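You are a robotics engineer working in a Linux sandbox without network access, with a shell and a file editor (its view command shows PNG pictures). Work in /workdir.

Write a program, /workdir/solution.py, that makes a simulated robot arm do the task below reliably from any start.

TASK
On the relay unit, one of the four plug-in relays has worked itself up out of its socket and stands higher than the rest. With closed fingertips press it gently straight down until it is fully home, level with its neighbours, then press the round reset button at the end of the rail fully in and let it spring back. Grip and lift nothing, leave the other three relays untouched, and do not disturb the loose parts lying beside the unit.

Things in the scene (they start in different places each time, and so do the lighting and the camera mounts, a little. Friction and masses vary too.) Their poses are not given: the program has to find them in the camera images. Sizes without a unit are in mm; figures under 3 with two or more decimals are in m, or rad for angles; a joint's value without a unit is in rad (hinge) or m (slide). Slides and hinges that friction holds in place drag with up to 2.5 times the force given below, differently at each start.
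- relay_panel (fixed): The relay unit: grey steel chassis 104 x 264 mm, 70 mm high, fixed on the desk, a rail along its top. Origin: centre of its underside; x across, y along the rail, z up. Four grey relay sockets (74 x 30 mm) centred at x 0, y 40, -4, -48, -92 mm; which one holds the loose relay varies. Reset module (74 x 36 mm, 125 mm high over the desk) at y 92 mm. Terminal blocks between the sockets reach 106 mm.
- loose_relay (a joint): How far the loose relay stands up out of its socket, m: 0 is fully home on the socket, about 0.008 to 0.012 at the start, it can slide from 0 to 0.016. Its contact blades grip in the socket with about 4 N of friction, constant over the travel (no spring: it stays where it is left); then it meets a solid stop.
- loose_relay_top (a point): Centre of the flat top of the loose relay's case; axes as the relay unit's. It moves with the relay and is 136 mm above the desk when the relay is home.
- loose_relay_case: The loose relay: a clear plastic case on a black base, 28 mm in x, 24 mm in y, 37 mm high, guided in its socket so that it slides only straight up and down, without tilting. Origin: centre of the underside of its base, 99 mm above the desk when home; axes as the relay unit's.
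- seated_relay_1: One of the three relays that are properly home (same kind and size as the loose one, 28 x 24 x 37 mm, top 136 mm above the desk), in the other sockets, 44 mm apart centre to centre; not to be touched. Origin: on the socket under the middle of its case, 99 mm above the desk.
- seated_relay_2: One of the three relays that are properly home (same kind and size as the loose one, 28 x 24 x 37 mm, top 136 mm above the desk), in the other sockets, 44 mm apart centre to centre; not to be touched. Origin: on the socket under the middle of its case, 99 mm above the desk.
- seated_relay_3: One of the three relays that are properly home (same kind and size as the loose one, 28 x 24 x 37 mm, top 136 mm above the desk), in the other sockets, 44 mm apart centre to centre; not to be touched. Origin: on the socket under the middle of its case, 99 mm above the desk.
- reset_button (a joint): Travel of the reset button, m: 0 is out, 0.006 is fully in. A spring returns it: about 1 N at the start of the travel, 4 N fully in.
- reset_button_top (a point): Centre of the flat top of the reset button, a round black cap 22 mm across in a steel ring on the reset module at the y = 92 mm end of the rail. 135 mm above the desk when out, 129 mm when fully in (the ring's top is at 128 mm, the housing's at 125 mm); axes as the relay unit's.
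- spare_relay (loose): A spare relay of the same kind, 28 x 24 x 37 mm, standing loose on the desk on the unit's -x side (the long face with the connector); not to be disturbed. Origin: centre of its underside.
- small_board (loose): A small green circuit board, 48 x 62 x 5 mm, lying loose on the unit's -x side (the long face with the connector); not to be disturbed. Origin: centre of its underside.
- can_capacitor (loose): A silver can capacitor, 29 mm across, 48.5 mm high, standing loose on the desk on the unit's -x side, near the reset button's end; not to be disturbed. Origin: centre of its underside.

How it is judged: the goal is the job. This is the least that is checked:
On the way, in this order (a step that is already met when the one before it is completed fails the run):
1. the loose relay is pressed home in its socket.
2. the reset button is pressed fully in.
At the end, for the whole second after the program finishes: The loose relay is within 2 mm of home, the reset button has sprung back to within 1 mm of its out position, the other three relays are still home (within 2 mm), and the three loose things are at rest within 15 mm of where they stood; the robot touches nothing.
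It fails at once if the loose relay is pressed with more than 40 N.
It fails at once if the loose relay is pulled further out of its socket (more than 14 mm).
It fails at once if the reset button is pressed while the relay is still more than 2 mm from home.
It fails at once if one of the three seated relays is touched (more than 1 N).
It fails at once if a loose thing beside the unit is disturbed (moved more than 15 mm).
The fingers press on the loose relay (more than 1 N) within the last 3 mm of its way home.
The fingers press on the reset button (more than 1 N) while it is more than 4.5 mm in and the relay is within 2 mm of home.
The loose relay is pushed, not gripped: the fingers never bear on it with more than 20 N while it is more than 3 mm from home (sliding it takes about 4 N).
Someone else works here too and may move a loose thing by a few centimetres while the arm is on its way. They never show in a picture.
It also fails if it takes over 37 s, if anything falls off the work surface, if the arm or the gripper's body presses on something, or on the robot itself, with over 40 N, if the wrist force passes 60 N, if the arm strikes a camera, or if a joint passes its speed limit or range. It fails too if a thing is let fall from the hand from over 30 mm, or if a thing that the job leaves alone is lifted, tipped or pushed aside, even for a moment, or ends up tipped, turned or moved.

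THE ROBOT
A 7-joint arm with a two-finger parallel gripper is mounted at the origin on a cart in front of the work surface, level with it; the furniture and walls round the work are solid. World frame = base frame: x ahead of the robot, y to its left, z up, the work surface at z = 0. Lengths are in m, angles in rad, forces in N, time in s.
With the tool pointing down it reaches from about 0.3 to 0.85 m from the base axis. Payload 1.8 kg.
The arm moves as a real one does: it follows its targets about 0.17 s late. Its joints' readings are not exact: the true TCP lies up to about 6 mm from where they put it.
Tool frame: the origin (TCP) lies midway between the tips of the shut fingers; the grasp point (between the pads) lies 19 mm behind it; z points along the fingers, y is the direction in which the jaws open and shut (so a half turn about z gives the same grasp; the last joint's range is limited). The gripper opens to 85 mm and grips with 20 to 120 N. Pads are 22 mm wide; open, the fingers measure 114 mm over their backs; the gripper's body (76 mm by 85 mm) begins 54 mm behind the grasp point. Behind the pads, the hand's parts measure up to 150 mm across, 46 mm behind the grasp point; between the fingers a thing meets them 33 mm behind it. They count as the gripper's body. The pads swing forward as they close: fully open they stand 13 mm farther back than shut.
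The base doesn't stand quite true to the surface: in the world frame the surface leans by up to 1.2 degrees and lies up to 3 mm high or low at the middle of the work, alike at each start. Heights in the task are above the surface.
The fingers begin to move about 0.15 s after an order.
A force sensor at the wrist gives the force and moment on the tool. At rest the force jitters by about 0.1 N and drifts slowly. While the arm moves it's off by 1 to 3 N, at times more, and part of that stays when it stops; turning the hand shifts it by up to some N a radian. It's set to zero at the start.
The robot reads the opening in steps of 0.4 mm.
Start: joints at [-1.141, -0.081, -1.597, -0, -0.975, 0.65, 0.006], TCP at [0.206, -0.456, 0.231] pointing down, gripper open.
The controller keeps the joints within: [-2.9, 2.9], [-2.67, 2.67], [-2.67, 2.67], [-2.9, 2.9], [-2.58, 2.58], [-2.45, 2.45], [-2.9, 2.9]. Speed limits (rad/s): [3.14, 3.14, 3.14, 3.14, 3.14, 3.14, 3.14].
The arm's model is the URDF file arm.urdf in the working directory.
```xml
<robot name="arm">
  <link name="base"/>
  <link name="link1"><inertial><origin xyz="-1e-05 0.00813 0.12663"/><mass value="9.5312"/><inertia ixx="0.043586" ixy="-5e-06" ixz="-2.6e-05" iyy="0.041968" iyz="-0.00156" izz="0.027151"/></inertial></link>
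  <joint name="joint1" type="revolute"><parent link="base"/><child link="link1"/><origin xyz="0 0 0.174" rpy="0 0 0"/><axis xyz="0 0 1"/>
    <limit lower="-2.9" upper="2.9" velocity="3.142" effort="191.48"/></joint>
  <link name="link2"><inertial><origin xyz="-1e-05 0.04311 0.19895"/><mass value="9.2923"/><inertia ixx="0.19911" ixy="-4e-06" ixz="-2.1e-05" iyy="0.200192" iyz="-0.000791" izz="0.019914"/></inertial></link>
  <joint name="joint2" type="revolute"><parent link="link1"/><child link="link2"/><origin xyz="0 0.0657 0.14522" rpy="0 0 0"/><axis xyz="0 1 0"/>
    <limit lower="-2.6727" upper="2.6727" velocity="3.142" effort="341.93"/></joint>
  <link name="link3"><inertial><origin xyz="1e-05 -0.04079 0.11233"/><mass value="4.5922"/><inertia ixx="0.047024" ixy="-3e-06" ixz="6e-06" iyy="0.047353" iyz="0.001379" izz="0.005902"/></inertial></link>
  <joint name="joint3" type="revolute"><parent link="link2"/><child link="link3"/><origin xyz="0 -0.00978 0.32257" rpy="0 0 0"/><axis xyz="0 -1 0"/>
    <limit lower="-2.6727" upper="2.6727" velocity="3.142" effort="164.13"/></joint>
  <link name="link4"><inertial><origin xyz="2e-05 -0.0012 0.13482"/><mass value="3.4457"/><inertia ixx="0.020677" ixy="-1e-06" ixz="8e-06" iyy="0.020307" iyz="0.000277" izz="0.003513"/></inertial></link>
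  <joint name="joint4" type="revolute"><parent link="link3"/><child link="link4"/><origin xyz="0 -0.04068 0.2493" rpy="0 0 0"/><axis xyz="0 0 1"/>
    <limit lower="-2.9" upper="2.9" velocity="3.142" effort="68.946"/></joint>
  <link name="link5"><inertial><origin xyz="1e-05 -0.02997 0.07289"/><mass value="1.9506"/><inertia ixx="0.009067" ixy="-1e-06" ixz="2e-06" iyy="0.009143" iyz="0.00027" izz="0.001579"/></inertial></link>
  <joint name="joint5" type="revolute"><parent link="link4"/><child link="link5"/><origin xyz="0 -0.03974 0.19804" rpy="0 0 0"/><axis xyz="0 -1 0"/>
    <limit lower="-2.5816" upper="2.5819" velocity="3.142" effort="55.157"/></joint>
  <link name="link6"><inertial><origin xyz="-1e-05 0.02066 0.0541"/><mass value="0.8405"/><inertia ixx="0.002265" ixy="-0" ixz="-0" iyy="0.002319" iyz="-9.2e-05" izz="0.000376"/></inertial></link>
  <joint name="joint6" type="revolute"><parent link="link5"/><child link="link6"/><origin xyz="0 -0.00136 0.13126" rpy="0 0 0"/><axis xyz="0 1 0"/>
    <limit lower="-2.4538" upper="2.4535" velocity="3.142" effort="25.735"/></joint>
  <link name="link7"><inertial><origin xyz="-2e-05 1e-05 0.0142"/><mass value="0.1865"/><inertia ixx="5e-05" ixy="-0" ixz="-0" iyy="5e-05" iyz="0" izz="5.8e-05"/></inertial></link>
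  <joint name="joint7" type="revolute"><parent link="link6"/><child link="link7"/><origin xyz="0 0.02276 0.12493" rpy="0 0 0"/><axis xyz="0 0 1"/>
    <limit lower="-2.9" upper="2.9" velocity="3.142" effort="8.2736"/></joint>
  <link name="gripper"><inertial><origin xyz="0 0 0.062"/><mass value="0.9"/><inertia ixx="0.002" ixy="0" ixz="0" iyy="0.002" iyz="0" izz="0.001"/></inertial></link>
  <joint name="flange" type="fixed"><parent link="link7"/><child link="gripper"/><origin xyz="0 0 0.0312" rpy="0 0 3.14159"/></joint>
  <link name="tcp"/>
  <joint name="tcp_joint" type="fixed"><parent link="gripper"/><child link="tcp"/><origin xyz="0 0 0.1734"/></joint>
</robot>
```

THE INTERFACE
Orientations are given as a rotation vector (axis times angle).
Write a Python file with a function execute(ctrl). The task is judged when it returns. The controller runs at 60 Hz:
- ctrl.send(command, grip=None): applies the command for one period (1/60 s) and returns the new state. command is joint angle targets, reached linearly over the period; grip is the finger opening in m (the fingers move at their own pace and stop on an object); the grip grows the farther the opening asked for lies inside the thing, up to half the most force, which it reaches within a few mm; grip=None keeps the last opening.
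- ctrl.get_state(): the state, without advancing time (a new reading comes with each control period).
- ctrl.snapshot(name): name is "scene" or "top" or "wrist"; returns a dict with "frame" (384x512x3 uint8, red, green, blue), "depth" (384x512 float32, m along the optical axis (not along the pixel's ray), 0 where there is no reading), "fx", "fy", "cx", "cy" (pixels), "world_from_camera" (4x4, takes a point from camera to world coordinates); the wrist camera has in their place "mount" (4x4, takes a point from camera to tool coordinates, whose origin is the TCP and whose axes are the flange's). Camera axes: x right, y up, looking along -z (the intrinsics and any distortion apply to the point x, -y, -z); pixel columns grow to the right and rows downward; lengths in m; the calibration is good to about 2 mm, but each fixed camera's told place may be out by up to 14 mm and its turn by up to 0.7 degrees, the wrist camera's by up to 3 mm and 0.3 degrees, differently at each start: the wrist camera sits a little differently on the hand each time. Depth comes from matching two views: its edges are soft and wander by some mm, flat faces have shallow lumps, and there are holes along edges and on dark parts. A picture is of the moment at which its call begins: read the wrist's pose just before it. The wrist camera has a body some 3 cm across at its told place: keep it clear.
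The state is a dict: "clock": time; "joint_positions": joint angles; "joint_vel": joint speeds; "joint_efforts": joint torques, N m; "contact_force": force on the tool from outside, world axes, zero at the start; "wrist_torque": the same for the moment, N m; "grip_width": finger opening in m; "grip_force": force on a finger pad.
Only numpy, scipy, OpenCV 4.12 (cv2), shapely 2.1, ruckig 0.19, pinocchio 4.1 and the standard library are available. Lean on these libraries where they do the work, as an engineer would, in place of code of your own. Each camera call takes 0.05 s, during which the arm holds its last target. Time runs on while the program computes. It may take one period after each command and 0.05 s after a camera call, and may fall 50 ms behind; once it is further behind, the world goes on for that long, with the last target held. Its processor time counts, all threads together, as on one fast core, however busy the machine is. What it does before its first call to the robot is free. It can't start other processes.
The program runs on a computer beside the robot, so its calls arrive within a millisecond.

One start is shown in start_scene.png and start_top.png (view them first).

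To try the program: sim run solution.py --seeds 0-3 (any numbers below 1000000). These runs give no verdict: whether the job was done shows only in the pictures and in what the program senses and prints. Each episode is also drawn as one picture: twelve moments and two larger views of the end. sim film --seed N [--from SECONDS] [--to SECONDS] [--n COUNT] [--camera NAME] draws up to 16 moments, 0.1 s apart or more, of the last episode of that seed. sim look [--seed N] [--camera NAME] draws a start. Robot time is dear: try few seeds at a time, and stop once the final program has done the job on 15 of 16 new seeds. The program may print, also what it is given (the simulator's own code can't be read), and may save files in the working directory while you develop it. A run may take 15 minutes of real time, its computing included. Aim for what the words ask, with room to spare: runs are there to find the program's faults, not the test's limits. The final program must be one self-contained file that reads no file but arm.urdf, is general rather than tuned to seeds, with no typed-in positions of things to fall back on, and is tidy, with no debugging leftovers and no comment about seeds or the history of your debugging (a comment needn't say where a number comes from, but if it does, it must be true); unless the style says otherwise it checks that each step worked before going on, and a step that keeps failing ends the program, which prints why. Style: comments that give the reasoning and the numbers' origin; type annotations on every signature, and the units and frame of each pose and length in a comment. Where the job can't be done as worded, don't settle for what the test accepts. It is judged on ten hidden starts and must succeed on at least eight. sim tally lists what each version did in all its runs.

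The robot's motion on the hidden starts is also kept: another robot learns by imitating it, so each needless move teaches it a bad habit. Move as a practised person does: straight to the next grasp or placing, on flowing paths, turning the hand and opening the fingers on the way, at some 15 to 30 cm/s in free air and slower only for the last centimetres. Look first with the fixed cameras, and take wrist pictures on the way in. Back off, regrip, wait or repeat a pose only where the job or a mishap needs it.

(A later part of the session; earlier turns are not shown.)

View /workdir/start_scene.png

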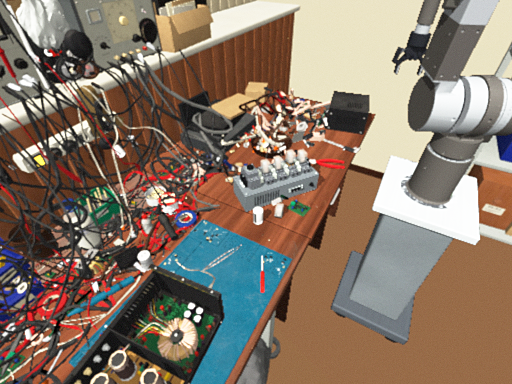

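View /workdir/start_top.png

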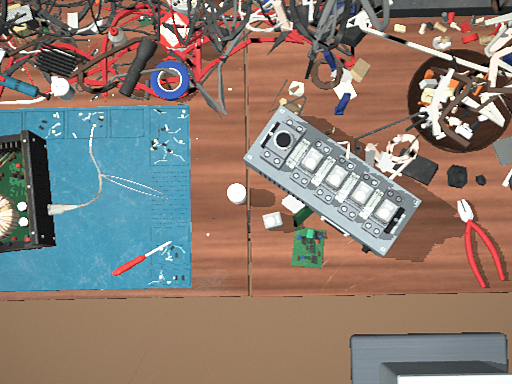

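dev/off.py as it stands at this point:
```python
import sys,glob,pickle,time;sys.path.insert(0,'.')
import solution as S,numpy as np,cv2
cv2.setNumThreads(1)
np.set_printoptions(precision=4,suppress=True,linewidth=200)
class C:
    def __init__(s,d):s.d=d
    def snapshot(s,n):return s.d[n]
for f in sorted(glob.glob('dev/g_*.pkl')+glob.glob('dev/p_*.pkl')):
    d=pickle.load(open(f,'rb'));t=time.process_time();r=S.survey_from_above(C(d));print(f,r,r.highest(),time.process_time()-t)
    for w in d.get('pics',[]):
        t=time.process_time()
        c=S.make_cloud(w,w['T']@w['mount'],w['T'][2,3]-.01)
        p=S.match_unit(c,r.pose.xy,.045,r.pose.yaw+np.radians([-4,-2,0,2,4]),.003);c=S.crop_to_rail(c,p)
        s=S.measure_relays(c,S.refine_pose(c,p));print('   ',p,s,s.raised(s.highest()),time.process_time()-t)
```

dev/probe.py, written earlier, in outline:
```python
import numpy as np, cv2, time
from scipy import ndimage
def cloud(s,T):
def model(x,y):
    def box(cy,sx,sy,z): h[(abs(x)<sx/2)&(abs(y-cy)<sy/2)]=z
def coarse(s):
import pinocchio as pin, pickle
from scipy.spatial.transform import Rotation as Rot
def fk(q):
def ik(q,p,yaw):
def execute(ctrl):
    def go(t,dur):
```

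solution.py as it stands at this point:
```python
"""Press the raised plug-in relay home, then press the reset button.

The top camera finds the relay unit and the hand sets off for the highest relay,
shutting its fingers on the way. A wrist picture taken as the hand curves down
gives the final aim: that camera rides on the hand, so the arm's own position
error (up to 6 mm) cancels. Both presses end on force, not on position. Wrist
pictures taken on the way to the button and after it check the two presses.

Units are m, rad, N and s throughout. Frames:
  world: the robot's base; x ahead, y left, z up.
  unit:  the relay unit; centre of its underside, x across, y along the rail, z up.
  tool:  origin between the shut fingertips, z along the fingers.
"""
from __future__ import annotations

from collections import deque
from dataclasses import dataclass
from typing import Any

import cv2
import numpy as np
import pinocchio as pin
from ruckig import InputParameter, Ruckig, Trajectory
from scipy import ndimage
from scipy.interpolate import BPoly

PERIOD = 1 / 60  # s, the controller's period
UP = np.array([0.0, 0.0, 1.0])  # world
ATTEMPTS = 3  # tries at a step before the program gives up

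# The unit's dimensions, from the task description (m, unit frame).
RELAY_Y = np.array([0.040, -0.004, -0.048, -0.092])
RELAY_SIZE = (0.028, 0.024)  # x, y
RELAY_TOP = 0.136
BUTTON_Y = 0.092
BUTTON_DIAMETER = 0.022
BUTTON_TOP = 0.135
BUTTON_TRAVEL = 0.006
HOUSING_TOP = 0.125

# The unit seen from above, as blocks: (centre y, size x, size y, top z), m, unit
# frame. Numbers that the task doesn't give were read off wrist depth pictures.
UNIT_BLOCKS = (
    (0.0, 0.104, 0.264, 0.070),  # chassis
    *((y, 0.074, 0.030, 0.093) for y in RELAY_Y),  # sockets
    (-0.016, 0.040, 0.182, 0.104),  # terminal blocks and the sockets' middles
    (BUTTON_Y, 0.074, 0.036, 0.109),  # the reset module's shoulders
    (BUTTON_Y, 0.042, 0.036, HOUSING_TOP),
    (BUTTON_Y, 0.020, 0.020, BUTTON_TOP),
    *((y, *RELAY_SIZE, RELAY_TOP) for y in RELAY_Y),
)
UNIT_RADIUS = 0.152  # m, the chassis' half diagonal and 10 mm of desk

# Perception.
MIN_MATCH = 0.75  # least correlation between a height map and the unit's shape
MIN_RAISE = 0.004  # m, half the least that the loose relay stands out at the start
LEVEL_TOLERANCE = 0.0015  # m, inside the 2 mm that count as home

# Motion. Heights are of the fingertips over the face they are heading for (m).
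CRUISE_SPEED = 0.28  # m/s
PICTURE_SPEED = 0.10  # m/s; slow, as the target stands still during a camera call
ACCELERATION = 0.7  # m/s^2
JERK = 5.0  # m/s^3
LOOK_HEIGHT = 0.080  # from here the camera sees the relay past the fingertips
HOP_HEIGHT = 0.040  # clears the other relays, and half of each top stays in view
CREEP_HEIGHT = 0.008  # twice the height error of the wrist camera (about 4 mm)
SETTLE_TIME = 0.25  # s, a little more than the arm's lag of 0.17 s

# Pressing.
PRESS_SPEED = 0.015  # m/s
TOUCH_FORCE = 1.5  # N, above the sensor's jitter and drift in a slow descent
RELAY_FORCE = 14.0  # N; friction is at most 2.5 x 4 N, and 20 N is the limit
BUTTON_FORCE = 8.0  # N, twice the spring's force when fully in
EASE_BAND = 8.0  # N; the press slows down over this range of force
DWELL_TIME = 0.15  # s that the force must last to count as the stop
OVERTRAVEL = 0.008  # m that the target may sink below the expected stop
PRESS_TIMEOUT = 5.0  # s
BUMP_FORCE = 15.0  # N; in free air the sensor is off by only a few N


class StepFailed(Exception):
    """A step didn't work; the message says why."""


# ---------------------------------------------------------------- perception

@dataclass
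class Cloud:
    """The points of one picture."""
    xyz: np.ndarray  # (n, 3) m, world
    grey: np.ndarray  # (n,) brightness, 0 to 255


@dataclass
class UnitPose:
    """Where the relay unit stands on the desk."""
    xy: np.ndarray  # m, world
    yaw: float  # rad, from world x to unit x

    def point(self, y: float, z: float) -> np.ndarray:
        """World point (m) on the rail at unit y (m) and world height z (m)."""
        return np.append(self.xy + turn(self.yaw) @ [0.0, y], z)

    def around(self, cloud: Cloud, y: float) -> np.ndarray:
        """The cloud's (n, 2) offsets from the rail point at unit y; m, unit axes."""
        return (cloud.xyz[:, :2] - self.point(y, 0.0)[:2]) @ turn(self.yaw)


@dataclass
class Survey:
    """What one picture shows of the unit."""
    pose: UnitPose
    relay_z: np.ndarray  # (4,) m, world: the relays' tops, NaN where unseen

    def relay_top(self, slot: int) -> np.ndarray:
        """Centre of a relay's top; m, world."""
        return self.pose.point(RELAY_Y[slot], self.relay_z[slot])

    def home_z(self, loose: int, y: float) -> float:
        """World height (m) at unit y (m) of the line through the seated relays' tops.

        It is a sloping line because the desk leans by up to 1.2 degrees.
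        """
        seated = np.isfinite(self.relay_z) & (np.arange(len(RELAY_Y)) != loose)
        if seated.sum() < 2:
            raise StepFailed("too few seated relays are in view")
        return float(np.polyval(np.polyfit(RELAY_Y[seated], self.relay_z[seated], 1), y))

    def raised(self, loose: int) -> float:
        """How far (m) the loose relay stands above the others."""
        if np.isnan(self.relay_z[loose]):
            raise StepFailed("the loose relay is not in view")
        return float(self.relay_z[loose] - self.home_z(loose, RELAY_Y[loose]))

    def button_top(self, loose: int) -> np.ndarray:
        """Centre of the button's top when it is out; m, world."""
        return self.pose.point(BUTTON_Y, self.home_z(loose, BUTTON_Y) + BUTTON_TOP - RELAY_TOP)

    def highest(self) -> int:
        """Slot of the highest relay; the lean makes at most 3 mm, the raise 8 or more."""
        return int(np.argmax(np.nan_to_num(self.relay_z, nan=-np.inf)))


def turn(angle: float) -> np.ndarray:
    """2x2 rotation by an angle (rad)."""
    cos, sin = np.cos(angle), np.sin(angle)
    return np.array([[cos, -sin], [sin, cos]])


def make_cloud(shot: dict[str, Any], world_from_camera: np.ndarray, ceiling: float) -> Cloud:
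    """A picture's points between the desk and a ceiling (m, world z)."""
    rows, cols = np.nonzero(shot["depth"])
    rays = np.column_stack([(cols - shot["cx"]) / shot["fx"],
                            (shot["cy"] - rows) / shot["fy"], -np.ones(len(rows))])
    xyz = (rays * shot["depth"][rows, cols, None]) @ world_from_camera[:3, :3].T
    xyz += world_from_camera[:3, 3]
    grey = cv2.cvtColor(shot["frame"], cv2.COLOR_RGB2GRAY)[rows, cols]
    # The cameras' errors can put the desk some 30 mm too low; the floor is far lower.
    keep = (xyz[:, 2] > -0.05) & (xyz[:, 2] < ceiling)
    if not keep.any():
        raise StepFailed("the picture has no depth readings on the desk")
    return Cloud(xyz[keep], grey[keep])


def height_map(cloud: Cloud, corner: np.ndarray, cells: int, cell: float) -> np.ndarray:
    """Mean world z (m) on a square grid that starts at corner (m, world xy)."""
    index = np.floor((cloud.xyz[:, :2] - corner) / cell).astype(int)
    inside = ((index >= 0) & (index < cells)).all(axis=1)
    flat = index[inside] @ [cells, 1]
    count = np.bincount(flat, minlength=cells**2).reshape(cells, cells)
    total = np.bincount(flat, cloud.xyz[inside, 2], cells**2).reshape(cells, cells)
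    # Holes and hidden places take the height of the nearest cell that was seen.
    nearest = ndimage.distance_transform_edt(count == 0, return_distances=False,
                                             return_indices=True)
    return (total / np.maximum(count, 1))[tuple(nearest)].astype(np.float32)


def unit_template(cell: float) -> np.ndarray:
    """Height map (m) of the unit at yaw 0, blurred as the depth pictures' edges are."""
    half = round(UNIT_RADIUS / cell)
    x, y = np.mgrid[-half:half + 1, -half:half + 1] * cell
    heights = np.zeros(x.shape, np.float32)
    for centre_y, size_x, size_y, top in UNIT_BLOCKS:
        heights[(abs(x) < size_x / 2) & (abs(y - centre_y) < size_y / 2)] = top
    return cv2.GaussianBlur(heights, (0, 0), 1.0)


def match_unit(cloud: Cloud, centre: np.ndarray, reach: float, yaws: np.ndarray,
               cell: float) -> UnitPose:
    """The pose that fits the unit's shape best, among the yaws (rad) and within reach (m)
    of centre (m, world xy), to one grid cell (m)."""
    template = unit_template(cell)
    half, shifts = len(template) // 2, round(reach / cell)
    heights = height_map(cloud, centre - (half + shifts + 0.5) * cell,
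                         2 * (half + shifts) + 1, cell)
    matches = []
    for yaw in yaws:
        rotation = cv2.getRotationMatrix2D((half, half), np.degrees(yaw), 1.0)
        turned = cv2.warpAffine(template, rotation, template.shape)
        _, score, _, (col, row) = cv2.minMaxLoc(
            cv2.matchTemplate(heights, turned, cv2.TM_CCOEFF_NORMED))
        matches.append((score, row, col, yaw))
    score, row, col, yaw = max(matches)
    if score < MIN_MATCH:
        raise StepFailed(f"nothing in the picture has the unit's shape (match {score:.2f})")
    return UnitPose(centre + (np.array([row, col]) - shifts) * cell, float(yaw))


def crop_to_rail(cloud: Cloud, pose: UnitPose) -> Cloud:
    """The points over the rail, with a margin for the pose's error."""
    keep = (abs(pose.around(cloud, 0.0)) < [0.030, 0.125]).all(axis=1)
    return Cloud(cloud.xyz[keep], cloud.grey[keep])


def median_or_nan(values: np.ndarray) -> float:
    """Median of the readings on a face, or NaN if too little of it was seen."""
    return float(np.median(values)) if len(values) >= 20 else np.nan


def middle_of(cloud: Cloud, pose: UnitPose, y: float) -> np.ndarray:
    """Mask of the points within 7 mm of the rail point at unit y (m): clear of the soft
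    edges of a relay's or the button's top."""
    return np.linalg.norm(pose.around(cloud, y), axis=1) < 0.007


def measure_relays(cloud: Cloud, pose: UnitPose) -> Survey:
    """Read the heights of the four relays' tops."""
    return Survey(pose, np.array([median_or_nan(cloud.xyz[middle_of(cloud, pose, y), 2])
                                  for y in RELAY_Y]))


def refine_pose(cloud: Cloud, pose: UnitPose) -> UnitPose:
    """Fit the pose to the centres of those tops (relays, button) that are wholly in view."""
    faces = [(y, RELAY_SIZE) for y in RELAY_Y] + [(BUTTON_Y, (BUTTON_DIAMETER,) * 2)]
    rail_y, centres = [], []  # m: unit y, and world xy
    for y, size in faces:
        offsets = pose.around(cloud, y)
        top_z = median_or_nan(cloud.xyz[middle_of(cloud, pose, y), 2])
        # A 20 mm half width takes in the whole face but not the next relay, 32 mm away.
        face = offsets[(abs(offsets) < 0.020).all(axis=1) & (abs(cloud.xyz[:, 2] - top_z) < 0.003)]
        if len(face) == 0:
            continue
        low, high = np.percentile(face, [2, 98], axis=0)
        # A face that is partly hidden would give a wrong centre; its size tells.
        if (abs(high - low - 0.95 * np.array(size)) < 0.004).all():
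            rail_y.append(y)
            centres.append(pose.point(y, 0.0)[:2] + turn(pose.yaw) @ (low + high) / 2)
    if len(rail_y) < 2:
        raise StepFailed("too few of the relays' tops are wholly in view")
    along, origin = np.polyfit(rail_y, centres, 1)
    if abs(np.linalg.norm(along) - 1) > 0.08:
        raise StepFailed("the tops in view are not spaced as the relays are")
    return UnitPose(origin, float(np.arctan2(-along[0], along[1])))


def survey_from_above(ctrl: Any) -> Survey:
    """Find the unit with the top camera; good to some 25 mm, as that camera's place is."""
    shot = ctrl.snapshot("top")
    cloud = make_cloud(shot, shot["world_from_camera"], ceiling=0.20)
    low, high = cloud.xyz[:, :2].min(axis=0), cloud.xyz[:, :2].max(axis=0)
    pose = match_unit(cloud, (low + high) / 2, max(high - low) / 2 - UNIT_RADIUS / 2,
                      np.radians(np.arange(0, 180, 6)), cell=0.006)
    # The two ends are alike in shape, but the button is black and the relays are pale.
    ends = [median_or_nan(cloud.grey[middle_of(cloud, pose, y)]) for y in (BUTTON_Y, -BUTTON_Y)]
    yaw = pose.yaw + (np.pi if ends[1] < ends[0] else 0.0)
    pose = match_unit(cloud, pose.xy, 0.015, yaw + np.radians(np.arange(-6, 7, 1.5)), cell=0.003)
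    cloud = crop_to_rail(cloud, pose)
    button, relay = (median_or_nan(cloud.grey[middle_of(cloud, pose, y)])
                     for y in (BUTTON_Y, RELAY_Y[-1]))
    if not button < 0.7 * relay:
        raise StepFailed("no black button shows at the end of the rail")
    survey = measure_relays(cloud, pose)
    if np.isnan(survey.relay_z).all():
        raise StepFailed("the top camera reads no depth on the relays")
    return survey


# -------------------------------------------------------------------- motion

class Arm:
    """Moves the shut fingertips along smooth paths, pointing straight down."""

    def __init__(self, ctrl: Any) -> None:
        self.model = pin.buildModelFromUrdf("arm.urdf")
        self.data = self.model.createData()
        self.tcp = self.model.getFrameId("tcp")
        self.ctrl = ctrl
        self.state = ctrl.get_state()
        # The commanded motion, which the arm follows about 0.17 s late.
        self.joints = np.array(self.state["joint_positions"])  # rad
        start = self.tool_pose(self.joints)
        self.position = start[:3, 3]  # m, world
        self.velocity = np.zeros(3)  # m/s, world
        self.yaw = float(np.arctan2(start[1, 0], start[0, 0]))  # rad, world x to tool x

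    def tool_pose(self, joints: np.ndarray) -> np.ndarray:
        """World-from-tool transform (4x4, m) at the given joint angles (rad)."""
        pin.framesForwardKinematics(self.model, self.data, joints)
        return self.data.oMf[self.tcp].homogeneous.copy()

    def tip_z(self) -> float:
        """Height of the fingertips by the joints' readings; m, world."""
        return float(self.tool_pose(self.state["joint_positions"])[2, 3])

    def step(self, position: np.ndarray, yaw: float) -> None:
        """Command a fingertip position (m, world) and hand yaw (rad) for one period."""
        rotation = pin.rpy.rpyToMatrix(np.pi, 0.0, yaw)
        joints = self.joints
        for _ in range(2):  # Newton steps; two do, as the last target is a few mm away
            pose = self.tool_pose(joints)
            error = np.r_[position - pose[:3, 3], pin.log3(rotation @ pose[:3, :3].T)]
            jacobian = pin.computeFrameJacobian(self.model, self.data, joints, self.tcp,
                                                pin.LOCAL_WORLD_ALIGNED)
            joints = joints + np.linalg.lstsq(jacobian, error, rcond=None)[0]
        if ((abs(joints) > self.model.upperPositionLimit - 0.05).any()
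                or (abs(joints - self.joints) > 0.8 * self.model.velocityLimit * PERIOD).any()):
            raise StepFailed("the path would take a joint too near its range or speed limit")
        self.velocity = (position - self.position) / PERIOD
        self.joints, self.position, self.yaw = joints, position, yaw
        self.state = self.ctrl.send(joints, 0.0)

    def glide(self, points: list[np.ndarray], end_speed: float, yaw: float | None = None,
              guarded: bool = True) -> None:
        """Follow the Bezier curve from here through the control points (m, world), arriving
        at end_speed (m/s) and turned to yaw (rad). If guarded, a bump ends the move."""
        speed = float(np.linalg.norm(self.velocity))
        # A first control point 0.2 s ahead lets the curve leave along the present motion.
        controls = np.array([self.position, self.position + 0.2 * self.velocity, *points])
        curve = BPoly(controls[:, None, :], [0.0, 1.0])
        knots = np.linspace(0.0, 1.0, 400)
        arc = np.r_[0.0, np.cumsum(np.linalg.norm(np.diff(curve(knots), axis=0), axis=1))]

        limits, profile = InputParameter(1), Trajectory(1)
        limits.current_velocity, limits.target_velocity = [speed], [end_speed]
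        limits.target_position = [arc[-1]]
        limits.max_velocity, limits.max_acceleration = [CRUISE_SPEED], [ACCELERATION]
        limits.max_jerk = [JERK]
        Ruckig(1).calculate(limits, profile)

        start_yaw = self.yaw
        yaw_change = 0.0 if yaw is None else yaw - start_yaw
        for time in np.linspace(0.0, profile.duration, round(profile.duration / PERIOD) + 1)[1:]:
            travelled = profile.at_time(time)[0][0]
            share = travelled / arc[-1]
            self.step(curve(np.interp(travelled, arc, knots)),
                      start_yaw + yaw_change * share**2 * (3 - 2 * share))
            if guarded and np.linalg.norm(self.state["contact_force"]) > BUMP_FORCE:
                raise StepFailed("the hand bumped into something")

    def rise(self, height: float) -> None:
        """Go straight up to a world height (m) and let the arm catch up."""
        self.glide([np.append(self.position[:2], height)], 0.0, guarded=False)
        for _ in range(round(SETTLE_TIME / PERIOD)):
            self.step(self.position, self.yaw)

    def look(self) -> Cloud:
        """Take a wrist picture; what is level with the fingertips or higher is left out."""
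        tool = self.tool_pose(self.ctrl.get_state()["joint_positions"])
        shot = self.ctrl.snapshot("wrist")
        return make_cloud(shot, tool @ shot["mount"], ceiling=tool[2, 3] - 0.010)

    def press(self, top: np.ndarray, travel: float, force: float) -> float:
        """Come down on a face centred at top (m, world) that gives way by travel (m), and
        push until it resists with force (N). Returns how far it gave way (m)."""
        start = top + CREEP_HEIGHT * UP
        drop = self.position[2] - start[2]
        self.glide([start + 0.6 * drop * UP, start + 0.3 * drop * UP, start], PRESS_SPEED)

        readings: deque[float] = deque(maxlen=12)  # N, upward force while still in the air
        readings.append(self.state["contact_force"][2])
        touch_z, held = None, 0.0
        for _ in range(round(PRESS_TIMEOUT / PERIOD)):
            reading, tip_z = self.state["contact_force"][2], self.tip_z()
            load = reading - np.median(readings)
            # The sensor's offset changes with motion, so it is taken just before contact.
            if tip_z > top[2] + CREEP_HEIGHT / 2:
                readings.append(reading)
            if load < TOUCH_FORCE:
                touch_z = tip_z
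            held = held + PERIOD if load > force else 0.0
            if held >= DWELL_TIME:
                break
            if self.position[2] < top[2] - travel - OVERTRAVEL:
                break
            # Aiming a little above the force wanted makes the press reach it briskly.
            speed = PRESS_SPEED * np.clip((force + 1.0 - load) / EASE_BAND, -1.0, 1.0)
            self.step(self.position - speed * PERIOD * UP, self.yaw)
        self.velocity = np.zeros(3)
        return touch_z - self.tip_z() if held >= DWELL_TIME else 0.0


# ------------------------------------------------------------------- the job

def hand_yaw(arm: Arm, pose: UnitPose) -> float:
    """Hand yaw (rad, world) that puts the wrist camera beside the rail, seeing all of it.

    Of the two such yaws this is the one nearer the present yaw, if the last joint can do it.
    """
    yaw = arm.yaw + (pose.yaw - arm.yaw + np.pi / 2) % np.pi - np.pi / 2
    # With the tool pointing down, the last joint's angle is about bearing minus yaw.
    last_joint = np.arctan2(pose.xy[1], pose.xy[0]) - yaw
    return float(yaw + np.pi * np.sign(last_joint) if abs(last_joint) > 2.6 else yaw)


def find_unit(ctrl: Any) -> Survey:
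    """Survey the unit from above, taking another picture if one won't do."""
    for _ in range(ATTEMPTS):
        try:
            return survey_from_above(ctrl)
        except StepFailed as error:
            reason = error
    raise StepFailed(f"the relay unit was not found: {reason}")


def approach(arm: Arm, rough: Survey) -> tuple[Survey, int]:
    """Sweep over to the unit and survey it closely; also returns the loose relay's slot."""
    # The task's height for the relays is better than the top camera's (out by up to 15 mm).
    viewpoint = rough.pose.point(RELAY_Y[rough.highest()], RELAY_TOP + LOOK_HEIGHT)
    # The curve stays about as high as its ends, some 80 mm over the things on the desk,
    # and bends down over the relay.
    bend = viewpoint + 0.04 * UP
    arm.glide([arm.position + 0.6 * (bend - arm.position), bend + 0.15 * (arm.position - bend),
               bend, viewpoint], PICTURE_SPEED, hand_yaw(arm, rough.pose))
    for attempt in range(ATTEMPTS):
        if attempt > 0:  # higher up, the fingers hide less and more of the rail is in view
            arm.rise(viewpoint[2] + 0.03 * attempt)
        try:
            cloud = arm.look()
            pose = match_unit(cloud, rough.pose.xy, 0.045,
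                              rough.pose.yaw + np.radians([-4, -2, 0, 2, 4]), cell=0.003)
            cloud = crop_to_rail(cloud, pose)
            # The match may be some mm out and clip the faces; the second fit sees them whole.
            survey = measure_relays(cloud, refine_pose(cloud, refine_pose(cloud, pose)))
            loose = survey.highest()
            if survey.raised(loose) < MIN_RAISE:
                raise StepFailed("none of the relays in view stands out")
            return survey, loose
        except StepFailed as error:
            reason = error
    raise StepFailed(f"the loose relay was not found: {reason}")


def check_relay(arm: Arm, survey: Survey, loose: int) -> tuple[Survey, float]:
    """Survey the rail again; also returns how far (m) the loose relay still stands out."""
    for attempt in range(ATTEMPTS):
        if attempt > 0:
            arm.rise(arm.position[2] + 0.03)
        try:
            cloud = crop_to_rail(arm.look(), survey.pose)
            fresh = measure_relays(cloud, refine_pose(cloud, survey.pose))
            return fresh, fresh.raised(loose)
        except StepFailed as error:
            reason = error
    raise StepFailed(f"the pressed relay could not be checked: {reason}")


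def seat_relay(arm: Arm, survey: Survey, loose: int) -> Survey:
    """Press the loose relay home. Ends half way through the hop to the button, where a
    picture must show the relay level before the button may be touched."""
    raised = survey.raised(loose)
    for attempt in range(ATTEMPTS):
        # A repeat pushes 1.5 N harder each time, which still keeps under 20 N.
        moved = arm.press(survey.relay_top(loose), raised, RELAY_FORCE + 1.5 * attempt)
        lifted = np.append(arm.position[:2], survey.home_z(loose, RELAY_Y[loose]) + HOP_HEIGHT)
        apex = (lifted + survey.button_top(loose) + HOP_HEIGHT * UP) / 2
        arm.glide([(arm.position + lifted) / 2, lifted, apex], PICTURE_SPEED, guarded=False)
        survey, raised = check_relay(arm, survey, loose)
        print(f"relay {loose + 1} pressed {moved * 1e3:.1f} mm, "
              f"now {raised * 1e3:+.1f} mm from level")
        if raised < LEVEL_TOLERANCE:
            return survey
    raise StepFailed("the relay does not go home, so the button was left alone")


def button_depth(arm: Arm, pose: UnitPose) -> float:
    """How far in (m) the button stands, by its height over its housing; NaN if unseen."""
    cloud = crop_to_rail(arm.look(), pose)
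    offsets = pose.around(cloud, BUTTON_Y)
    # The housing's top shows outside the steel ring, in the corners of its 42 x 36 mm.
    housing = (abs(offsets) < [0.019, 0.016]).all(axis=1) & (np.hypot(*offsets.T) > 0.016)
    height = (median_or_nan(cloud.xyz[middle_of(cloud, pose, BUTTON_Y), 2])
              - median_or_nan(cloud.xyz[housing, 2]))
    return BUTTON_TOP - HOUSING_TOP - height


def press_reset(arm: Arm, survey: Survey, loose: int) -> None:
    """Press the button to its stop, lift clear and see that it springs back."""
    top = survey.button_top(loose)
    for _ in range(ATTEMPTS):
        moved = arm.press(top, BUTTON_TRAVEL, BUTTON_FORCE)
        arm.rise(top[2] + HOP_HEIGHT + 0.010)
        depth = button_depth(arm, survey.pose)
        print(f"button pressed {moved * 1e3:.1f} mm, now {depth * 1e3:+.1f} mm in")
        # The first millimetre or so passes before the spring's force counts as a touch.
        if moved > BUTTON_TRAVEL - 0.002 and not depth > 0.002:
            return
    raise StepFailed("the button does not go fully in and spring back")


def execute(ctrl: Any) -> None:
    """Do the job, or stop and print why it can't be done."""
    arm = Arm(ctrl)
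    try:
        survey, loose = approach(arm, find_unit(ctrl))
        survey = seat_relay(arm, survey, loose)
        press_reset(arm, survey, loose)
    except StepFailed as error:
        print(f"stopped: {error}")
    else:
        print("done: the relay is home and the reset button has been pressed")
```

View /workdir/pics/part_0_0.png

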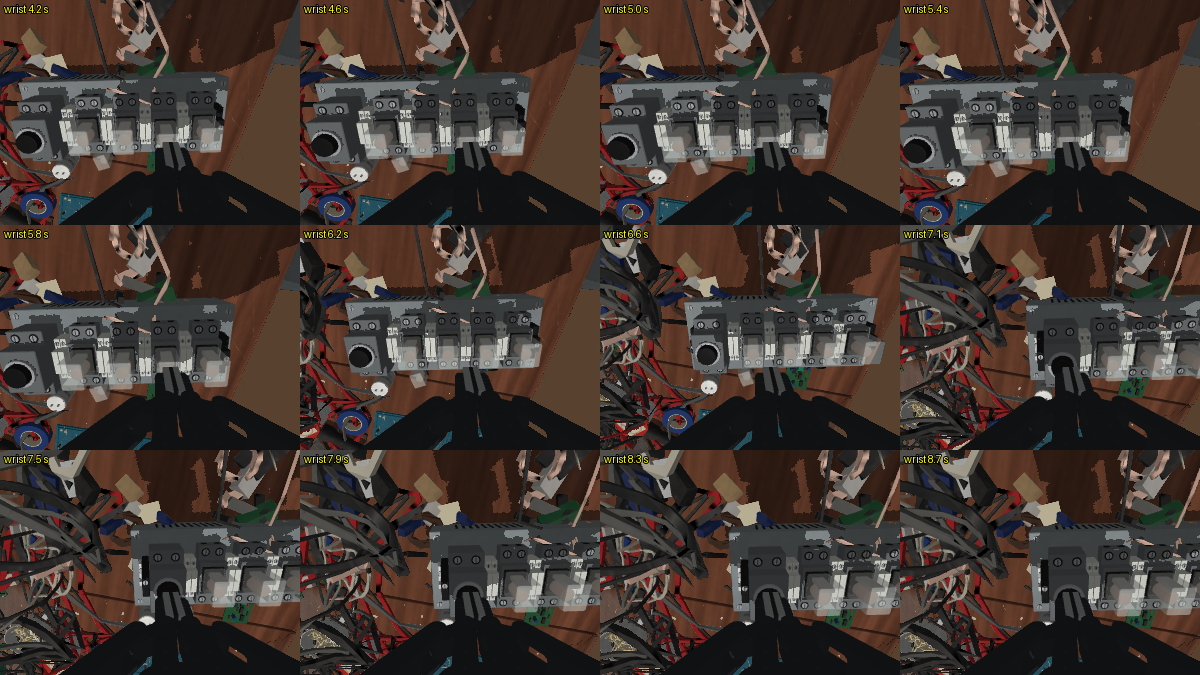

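```bash
cd /workdir; python3 - <<'E'
s=open('solution.py').read()
def rep(a,b):
    global s
    assert s.count(a)==1,a
    s=s.replace(a,b)
a=s.index('    rows, cols = np.nonzero(shot["depth"])');b=s.index('def height_map')
s=s[:a]+'''    depth = shot["depth"]
    rows, cols = np.indices(depth.shape, dtype=np.float32)
    in_camera = np.dstack([(cols - shot["cx"]) / shot["fx"] * depth,
                           (shot["cy"] - rows) / shot["fy"] * depth, -depth])
    xyz = cv2.transform(in_camera, world_from_camera[:3])
    # Soft depth edges smear whatever is above the ceiling (the fingers, in a wrist
    # picture) over what lies behind it, so a few pixels around it are left out too.
    high = ((depth > 0) & (xyz[..., 2] > ceiling)).astype(np.uint8)
    # The cameras' errors can put the desk some 30 mm too low; the floor is far lower.
    keep = (depth > 0) & (xyz[..., 2] > -0.05) & (cv2.dilate(high, np.ones((7, 7))) == 0)
    if not keep.any():
        raise StepFailed("the picture has no depth readings on the desk")
    return Cloud(xyz[keep], cv2.cvtColor(shot["frame"], cv2.COLOR_RGB2GRAY)[keep])


'''+s[b:]
rep("TOUCH_FORCE = 1.5  # N, above the sensor's jitter and drift in a slow descent","TOUCH_FORCE = 0.8  # N, just under the 1 N with which the button's spring starts")
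rep("RELAY_FORCE = 14.0  # N; friction is at most 2.5 x 4 N, and 20 N is the limit","RELAY_FORCE = 14.0  # N, between the most friction (2.5 x 4 N) and the 20 N limit")
rep("""    for attempt in range(ATTEMPTS):
        # A repeat pushes 1.5 N harder each time, which still keeps under 20 N.
        moved = arm.press(survey.relay_top(loose), raised, RELAY_FORCE + 1.5 * attempt)
""","""    for _ in range(ATTEMPTS):
        moved = arm.press(survey.relay_top(loose), raised, RELAY_FORCE)
""")
rep("""        # The first millimetre or so passes before the spring's force counts as a touch.
        if moved > BUTTON_TRAVEL - 0.002 and not depth > 0.002:
            return
    raise StepFailed("the button does not go fully in and spring back")""","""        # An offset of 0.5 N in the force hides up to 1 mm of the travel against the spring.
        if moved > BUTTON_TRAVEL - 0.0015 and depth < BUTTON_OUT_TOLERANCE:
            return
    raise StepFailed("the button was not seen to go fully in and spring back")""")
rep("LEVEL_TOLERANCE = 0.0015  # m, inside the 2 mm that count as home\n","LEVEL_TOLERANCE = 0.0015  # m, inside the 2 mm that count as home\nBUTTON_OUT_TOLERANCE = 0.002  # m: the 1 mm that counts as out, and 1 mm of depth error\n")
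rep("""                raise StepFailed("the hand bumped into something")
""","""                self.back_off()
                raise StepFailed("the hand bumped into something")
""")
rep('''    def look(self)''','''    def back_off(self) -> None:
        """Drop the lead that the target has over the arm, and lift 30 mm clear."""
        self.joints = np.array(self.state["joint_positions"])
        self.position, self.velocity = self.tool_pose(self.joints)[:3, 3], np.zeros(3)
        self.rise(self.position[2] + 0.03)

    def look(self)''')
rep("Returns how far it gave way (m).\"\"\"","Returns how far it gave way (m), or 0 if\n        no stop was met.\"\"\"")
rep("touch_z, held = None, 0.0","touch_z, held = self.tip_z(), 0.0  # m, world: where the force began; s at full force")
open('solution.py','w').write(s)
E
OMP_NUM_THREADS=1 OPENBLAS_NUM_THREADS=1 python3 dev/off.py | awk '{print $(NF-1),$NF}' | tail -8
cat solution.py dev/tail.py > dev/logged.py; sim run dev/logged.py --seeds 2-9 | grep -v drawn
cat > dev/stat.py <<'E'
import sys,pickle,glob,numpy as np,cv2;sys.path[:0]=['dev','.']
from probe import fk
import solution as S
np.set_printoptions(precision=1,suppress=True,linewidth=220)
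class C:
    def __init__(s,d):s.d=d
    def snapshot(s,n):return s.d
ims=[]
for f in sorted(glob.glob('dev/r_*.pkl')):
    log,pics=pickle.load(open(f,'rb'));r=S.survey_from_above(C(pics[0][2]))
    n,st,w=pics[1];T=fk(st['joint_positions']);c=S.make_cloud(w,T@w['mount'],T[2,3]-.01)
    p=S.match_unit(c,r.pose.xy,.045,r.pose.yaw+np.radians([-4,-2,0,2,4]),.003);c=S.crop_to_rail(c,p)
    s=S.measure_relays(c,S.refine_pose(c,S.refine_pose(c,p)));k=s.highest()
    d=T[:3,:3].T@(s.relay_top(k)-T[:3,3])
    t=np.array([x['clock'] for q,x in log]);F=np.array([x['contact_force'][2] for q,x in log]);Z=np.array([fk(x['joint_positions'])[2,3] for q,x in log])
    m=t<pics[2][1]['clock'];z0=Z[m].min();i=np.argmax(F>2)
    i=np.argmax((F>3)&(Z<s.relay_z[k]+.006))
    print(f[6:12],len(pics),'slot',r.highest(),k,'coarse err',(r.pose.xy-s.pose.xy)*1e3,f'yaw {np.degrees(s.pose.yaw):.0f} {np.degrees(r.pose.yaw-s.pose.yaw)-360:.1f}','match err',(p.xy-s.pose.xy)*1e3,f'vis {1e3*(d[0]-10e-3+.51*d[2]):.0f} touch {1e3*(Z[i]-s.relay_z[k]):.1f} slideF {F[m&(Z>z0+.003)].max():.1f} gap {np.diff(t).max():.3f}')
    ims.append(np.hstack([pics[1][2]['frame'],pics[2][2]['frame']])[...,::-1])
ims=ims[:10]
cv2.imwrite('dev/a.png',np.hstack([np.vstack(ims[:5]),np.vstack(ims[5:10])]))
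E
mv dev/stat.py dev/stats.py; python3 dev/stats.py
```

View /workdir/dev/a.png

```text
0.009788513183593667 0.038529130999999994
0.00989475349585206 0.04422524600000011
0.009980216622352517 0.05052231900000015
2 0.08275498599999986
0.010678989546639539 0.03463967300000004
0.010718596833092786 0.035309156000000064
0.010551365358488829 0.03558849899999994
0.010674540485654499 0.03816239399999999
seed 2: ran (10.72 s)
  peaks (forces smoothed over 0.04 s; joint_speed as a share of its limit): {'wrist_N': 18.91, 'joint_speed': 0.28}
  printed:
    relay 2 pressed 11.9 mm, now +0.1 mm from level
    button pressed 5.7 mm, now +0.0 mm in
    done: the relay is home and the reset button has been pressed
    311353
seed 3: ran (10.72 s)
  peaks (forces smoothed over 0.04 s; joint_speed as a share of its limit): {'wrist_N': 19.94, 'joint_speed': 0.27}
  printed:
    relay 3 pressed 9.5 mm, now -0.1 mm from level
    button pressed 6.4 mm, now +0.1 mm in
    done: the relay is home and the reset button has been pressed
    325650
seed 4: ran (10.58 s)
  peaks (forces smoothed over 0.04 s; joint_speed as a share of its limit): {'wrist_N': 17.86, 'joint_speed': 0.28}
  printed:
    relay 2 pressed 11.1 mm, now -0.0 mm from level
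    button pressed 5.9 mm, now +0.1 mm in
    done: the relay is home and the reset button has been pressed
    321753
seed 5: ran (10.65 s)
  peaks (forces smoothed over 0.04 s; joint_speed as a share of its limit): {'wrist_N': 18.15, 'joint_speed': 0.26}
  printed:
    relay 1 pressed 8.9 mm, now -0.1 mm from level
    button pressed 5.9 mm, now +0.1 mm in
    done: the relay is home and the reset button has been pressed
    298791
seed 6: ran (11.02 s)
  peaks (forces smoothed over 0.04 s; joint_speed as a share of its limit): {'wrist_N': 17.85, 'joint_speed': 0.25}
  printed:
    relay 2 pressed 9.0 mm, now -0.0 mm from level
    button pressed 6.1 mm, now +0.0 mm in
    done: the relay is home and the reset button has been pressed
    303055
seed 7: ran (10.68 s)
  peaks (forces smoothed over 0.04 s; joint_speed as a share of its limit): {'wrist_N': 18.8, 'joint_speed': 0.25}
  printed:
    relay 4 pressed 10.7 mm, now -0.1 mm from level
    button pressed 5.9 mm, now +0.2 mm in
    done: the relay is home and the reset button has been pressed
    317250
seed 8: ran (10.55 s)
  peaks (forces smoothed over 0.04 s; joint_speed as a share of its limit): {'wrist_N': 17.92, 'joint_speed': 0.24}
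  printed:
    relay 1 pressed 8.9 mm, now -0.1 mm from level
    button pressed 6.5 mm, now -0.1 mm in
    done: the relay is home and the reset button has been pressed
    297484
seed 9: ran (11.02 s)
  peaks (forces smoothed over 0.04 s; joint_speed as a share of its limit): {'wrist_N': 19.36, 'joint_speed': 0.25}
  printed:
    relay 4 pressed 12.2 mm, now -0.2 mm from level
    button pressed 5.8 mm, now -0.0 mm in
    done: the relay is home and the reset button has been pressed
    301464
8 run
297484 4 slot 0 0 coarse err [ -2.4 -10.8] yaw -44 1.0 match err [-5.4  1.2] vis 24 touch -0.5 slideF 7.2 gap 0.067
298791 4 slot 0 0 coarse err [ 0. -2.] yaw -71 -1.3 match err [-6.  4.] vis 18 touch 0.9 slideF 8.3 gap 0.067
301464 4 slot 3 3 coarse err [13.6  4.2] yaw -42 -1.9 match err [-1.4  4.2] vis 23 touch -1.5 slideF 7.2 gap 0.067
303055 4 slot 1 1 coarse err [ 0.5 -7.9] yaw -60 -1.4 match err [0.5 4.1] vis 15 touch -2.7 slideF 8.3 gap 0.067
311353 4 slot 1 1 coarse err [13.2 -2.5] yaw -73 -0.3 match err [-1.8  3.5] vis 14 touch 0.8 slideF 8.6 gap 0.067
317250 4 slot 3 3 coarse err [ 3. -4.] yaw -37 -0.5 match err [-0.  5.] vis 26 touch -0.7 slideF 5.9 gap 0.067
317945 4 slot 3 3 coarse err [-12.9  12.9] yaw -38 -0.6 match err [-0.9  6.9] vis 48 touch -1.2 slideF 9.0 gap 0.067
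321753 4 slot 1 1 coarse err [-13.5   0.4] yaw -73 -1.6 match err [-1.5  3.4] vis 24 touch 2.1 slideF 7.4 gap 0.067
325650 4 slot 2 2 coarse err [ -0.8 -12.2] yaw -51 -0.4 match err [-0.8  5.8] vis 17 touch -1.5 slideF 5.7 gap 0.067
328098 4 slot 2 2 coarse err [ 7.1 -2.8] yaw -76 -1.6 match err [1.1 6.2] vis 15 touch -0.9 slideF 6.0 gap 0.067
```

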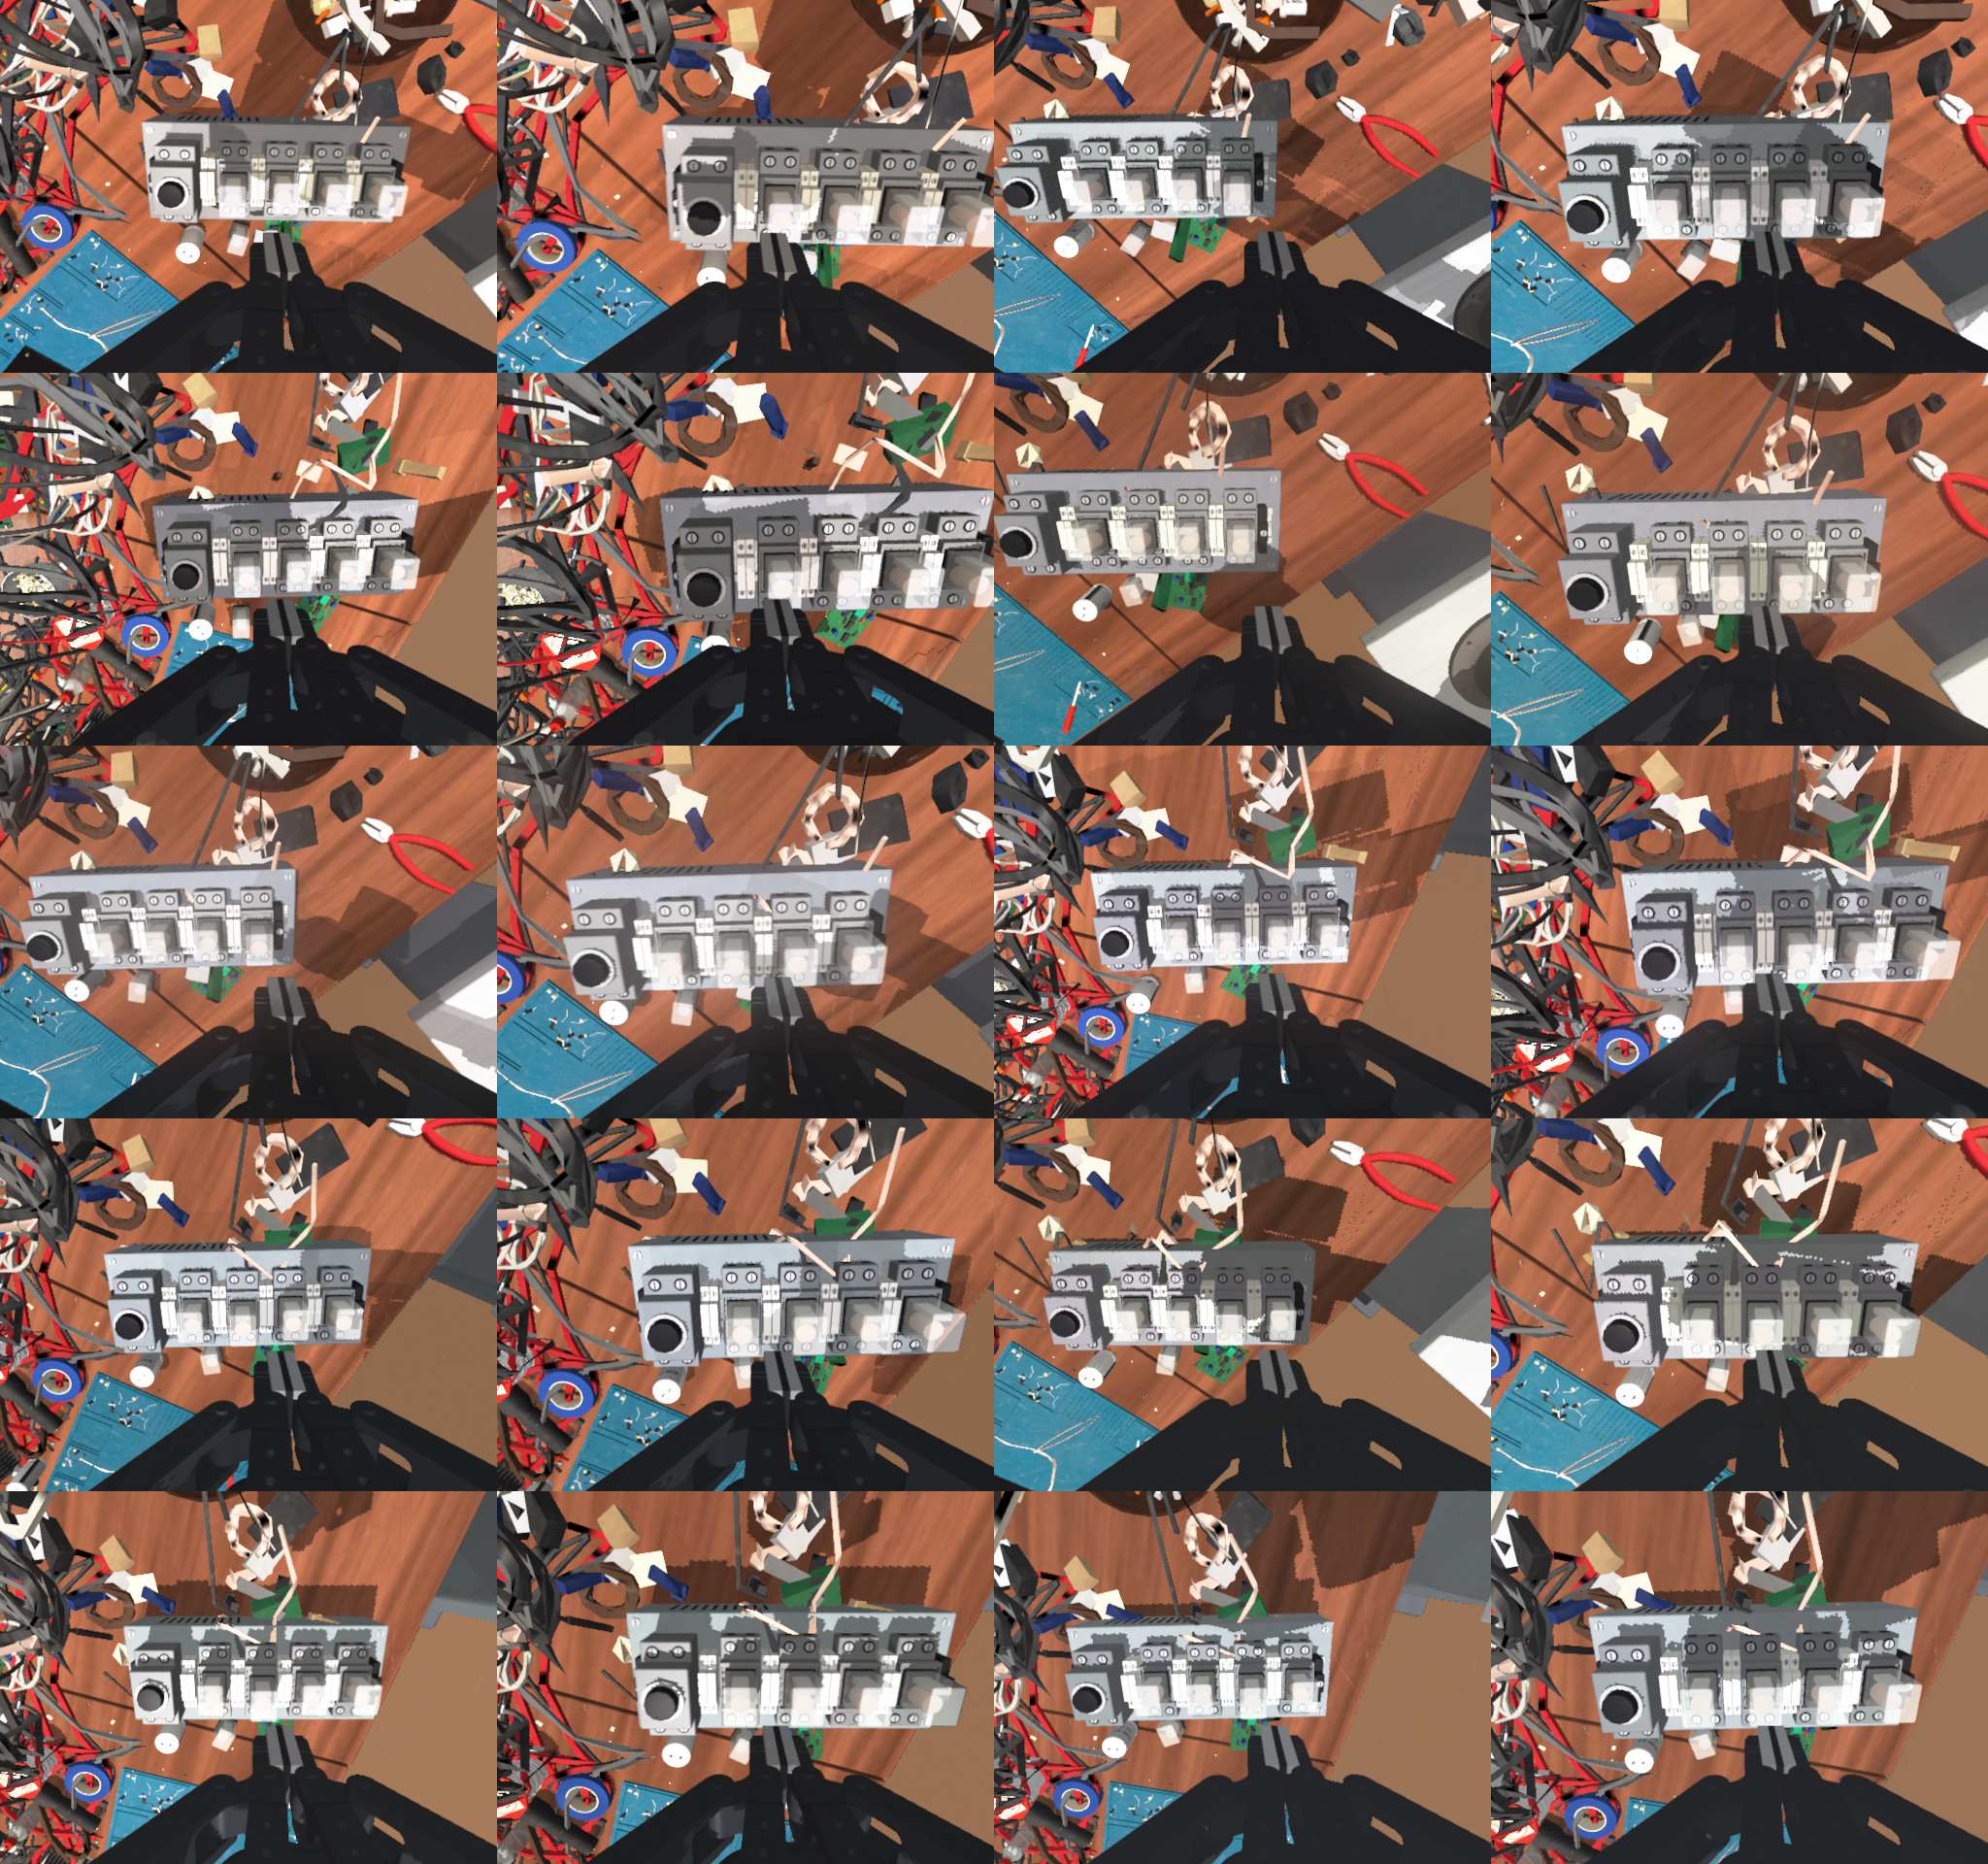

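```bash
cd /workdir; python3 - <<'E'
s=open('solution.py').read()
def rep(a,b):
    global s
    assert s.count(a)==1,a
    s=s.replace(a,b)
rep("""        # A 20 mm half width takes in the whole face but not the next relay, 32 mm away.
        face = offsets[(abs(offsets) < 0.020).all(axis=1) & (abs(cloud.xyz[:, 2] - top_z) < 0.003)]
""","""        # The window takes in the whole face but not the next relay, 32 mm along the rail.
        window = (abs(offsets) < [0.028, 0.020]).all(axis=1)
        face = offsets[window & (abs(cloud.xyz[:, 2] - top_z) < 0.003)]
""")
rep("# clears the other relays, and half of each top stays in view","# clears the other relays and keeps their tops in view")
rep("some 30 mm too low","some 20 mm too low")
rep("(out by up to 15 mm)","(some 15 mm out)")
rep("# Motion. Heights are of the fingertips over the face they are heading for (m).","# Motion. Heights are of the fingertips over a relay's or the button's top (m).")
rep("""        low, high = np.percentile(face, [2, 98], axis=0)
        # A face that is partly hidden would give a wrong centre; its size tells.
""","""        # Percentiles ignore stray points and span about 95% of a face. A face that is
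        # partly hidden would give a wrong centre; its size tells.
        low, high = np.percentile(face, [2, 98], axis=0)
""")
open('solution.py','w').write(s)
E
cat > dev/margin.py <<'E'
import sys,pickle,glob,numpy as np,cv2;sys.path[:0]=['dev','.']
from probe import fk
import solution as S
np.set_printoptions(precision=2,suppress=True,linewidth=220)
class C:
    def __init__(s,d):s.d=d
    def snapshot(s,n):return s.d
sc=[];mm=cv2.minMaxLoc
def spy(x):
    r=mm(x);sc.append(r[1]);return r
cv2.minMaxLoc=spy
rng=np.random.default_rng(0)
for f in sorted(glob.glob('dev/r_*.pkl')):
    log,pics=pickle.load(open(f,'rb'));sc.clear();top=pics[0][2];r=S.survey_from_above(C(top));a=(max(sc[:30]),max(sc[30:]))
    c=S.make_cloud(top,top['world_from_camera'],.2);g=[S.median_or_nan(c.grey[S.middle_of(c,r.pose,y)]) for y in(.092,-.092)];n=S.middle_of(c,r.pose,.092).sum()
    _,st,w=pics[1];T=fk(st['joint_positions']);c0=S.make_cloud(w,T@w['mount'],T[2,3]-.01);out=[];sc.clear()
    for i in range(12):
        p=S.match_unit(c0,r.pose.xy+rng.uniform(-.02,.02,2),.045,r.pose.yaw+np.radians(rng.uniform(-3,3))+np.radians([-4,-2,0,2,4]),.003);c=S.crop_to_rail(c0,p)
        s=S.measure_relays(c,S.refine_pose(c,S.refine_pose(c,p)));out.append(s.relay_top(s.highest()))
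    print(np.array(a),'grey',g,n,'wrist',round(max(sc),2),np.ptp(out,axis=0)*1e3)
E
python3 dev/margin.py
cat solution.py > dev/fault.py; cat >> dev/fault.py <<'E'

_fu=find_unit
def find_unit(c):
    r=_fu(c);k=r.highest();r.relay_z[3 if k<2 else 0]+=.03;return r
_rp=refine_pose;_n=[0]
def refine_pose(c,p):
    _n[0]+=1
    if _n[0]==1 and _odd[0]: print('injected look failure');raise StepFailed('x')
    return _rp(c,p)
_pr=Arm.press;_m=[0];_odd=[0]
def _press(s,top,travel,force):
    _m[0]+=1
    return _pr(s,top,travel,{1:1.0,3:1.5}.get(_m[0],force) if _odd[0] else force)
Arm.press=_press
_e=execute
def execute(c):
    _odd[0]=c.snapshot('top')['world_from_camera'][0,3]<.32
    _e(c)
E
sim run dev/fault.py --seeds 0-1
```

```text
[0.92 0.92] grey [81.0, 231.5] 65 wrist 0.91 [0. 0. 0.]
[0.94 0.94] grey [83.0, 237.0] 66 wrist 0.91 [0. 0. 0.]
[0.94 0.94] grey [90.0, 241.0] 64 wrist 0.9 [0. 0. 0.]
[0.94 0.94] grey [101.0, 238.0] 65 wrist 0.92 [0. 0. 0.]
[0.94 0.94] grey [58.0, 234.0] 59 wrist 0.92 [0. 0. 0.]
[0.93 0.93] grey [85.0, 229.5] 67 wrist 0.91 [0. 0. 0.]
[0.93 0.93] grey [60.0, 239.5] 69 wrist 0.91 [0.01 0.01 0.  ]
[0.94 0.94] grey [67.0, 239.0] 67 wrist 0.91 [0. 0. 0.]
[0.93 0.94] grey [105.5, 237.0] 68 wrist 0.91 [0. 0. 0.]
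[0.94 0.94] grey [61.0, 245.0] 62 wrist 0.91 [0.   0.01 0.02]
seed 0: ran (11.3 s)
  peaks (forces smoothed over 0.04 s; joint_speed as a share of its limit): {'wrist_N': 18.7, 'joint_speed': 0.27}
  printed:
    relay 3 pressed 10.9 mm, now -0.1 mm from level
    button pressed 6.4 mm, now +0.0 mm in
    done: the relay is home and the reset button has been pressed
seed 1: ran (21.52 s)
  peaks (forces smoothed over 0.04 s; joint_speed as a share of its limit): {'wrist_N': 19.17, 'joint_speed': 0.25}
  printed:
    injected look failure
    relay 4 pressed 0.0 mm, now +10.0 mm from level
    relay 4 pressed 10.3 mm, now +0.0 mm from level
    button pressed 1.9 mm, now +0.2 mm in
    button pressed 6.4 mm, now +0.1 mm in
    done: the relay is home and the reset button has been pressed
seed 0 drawn, picture: /workdir/pics/film_21_0.png
seed 1 drawn, picture: /workdir/pics/film_21_1.png
2 run
```

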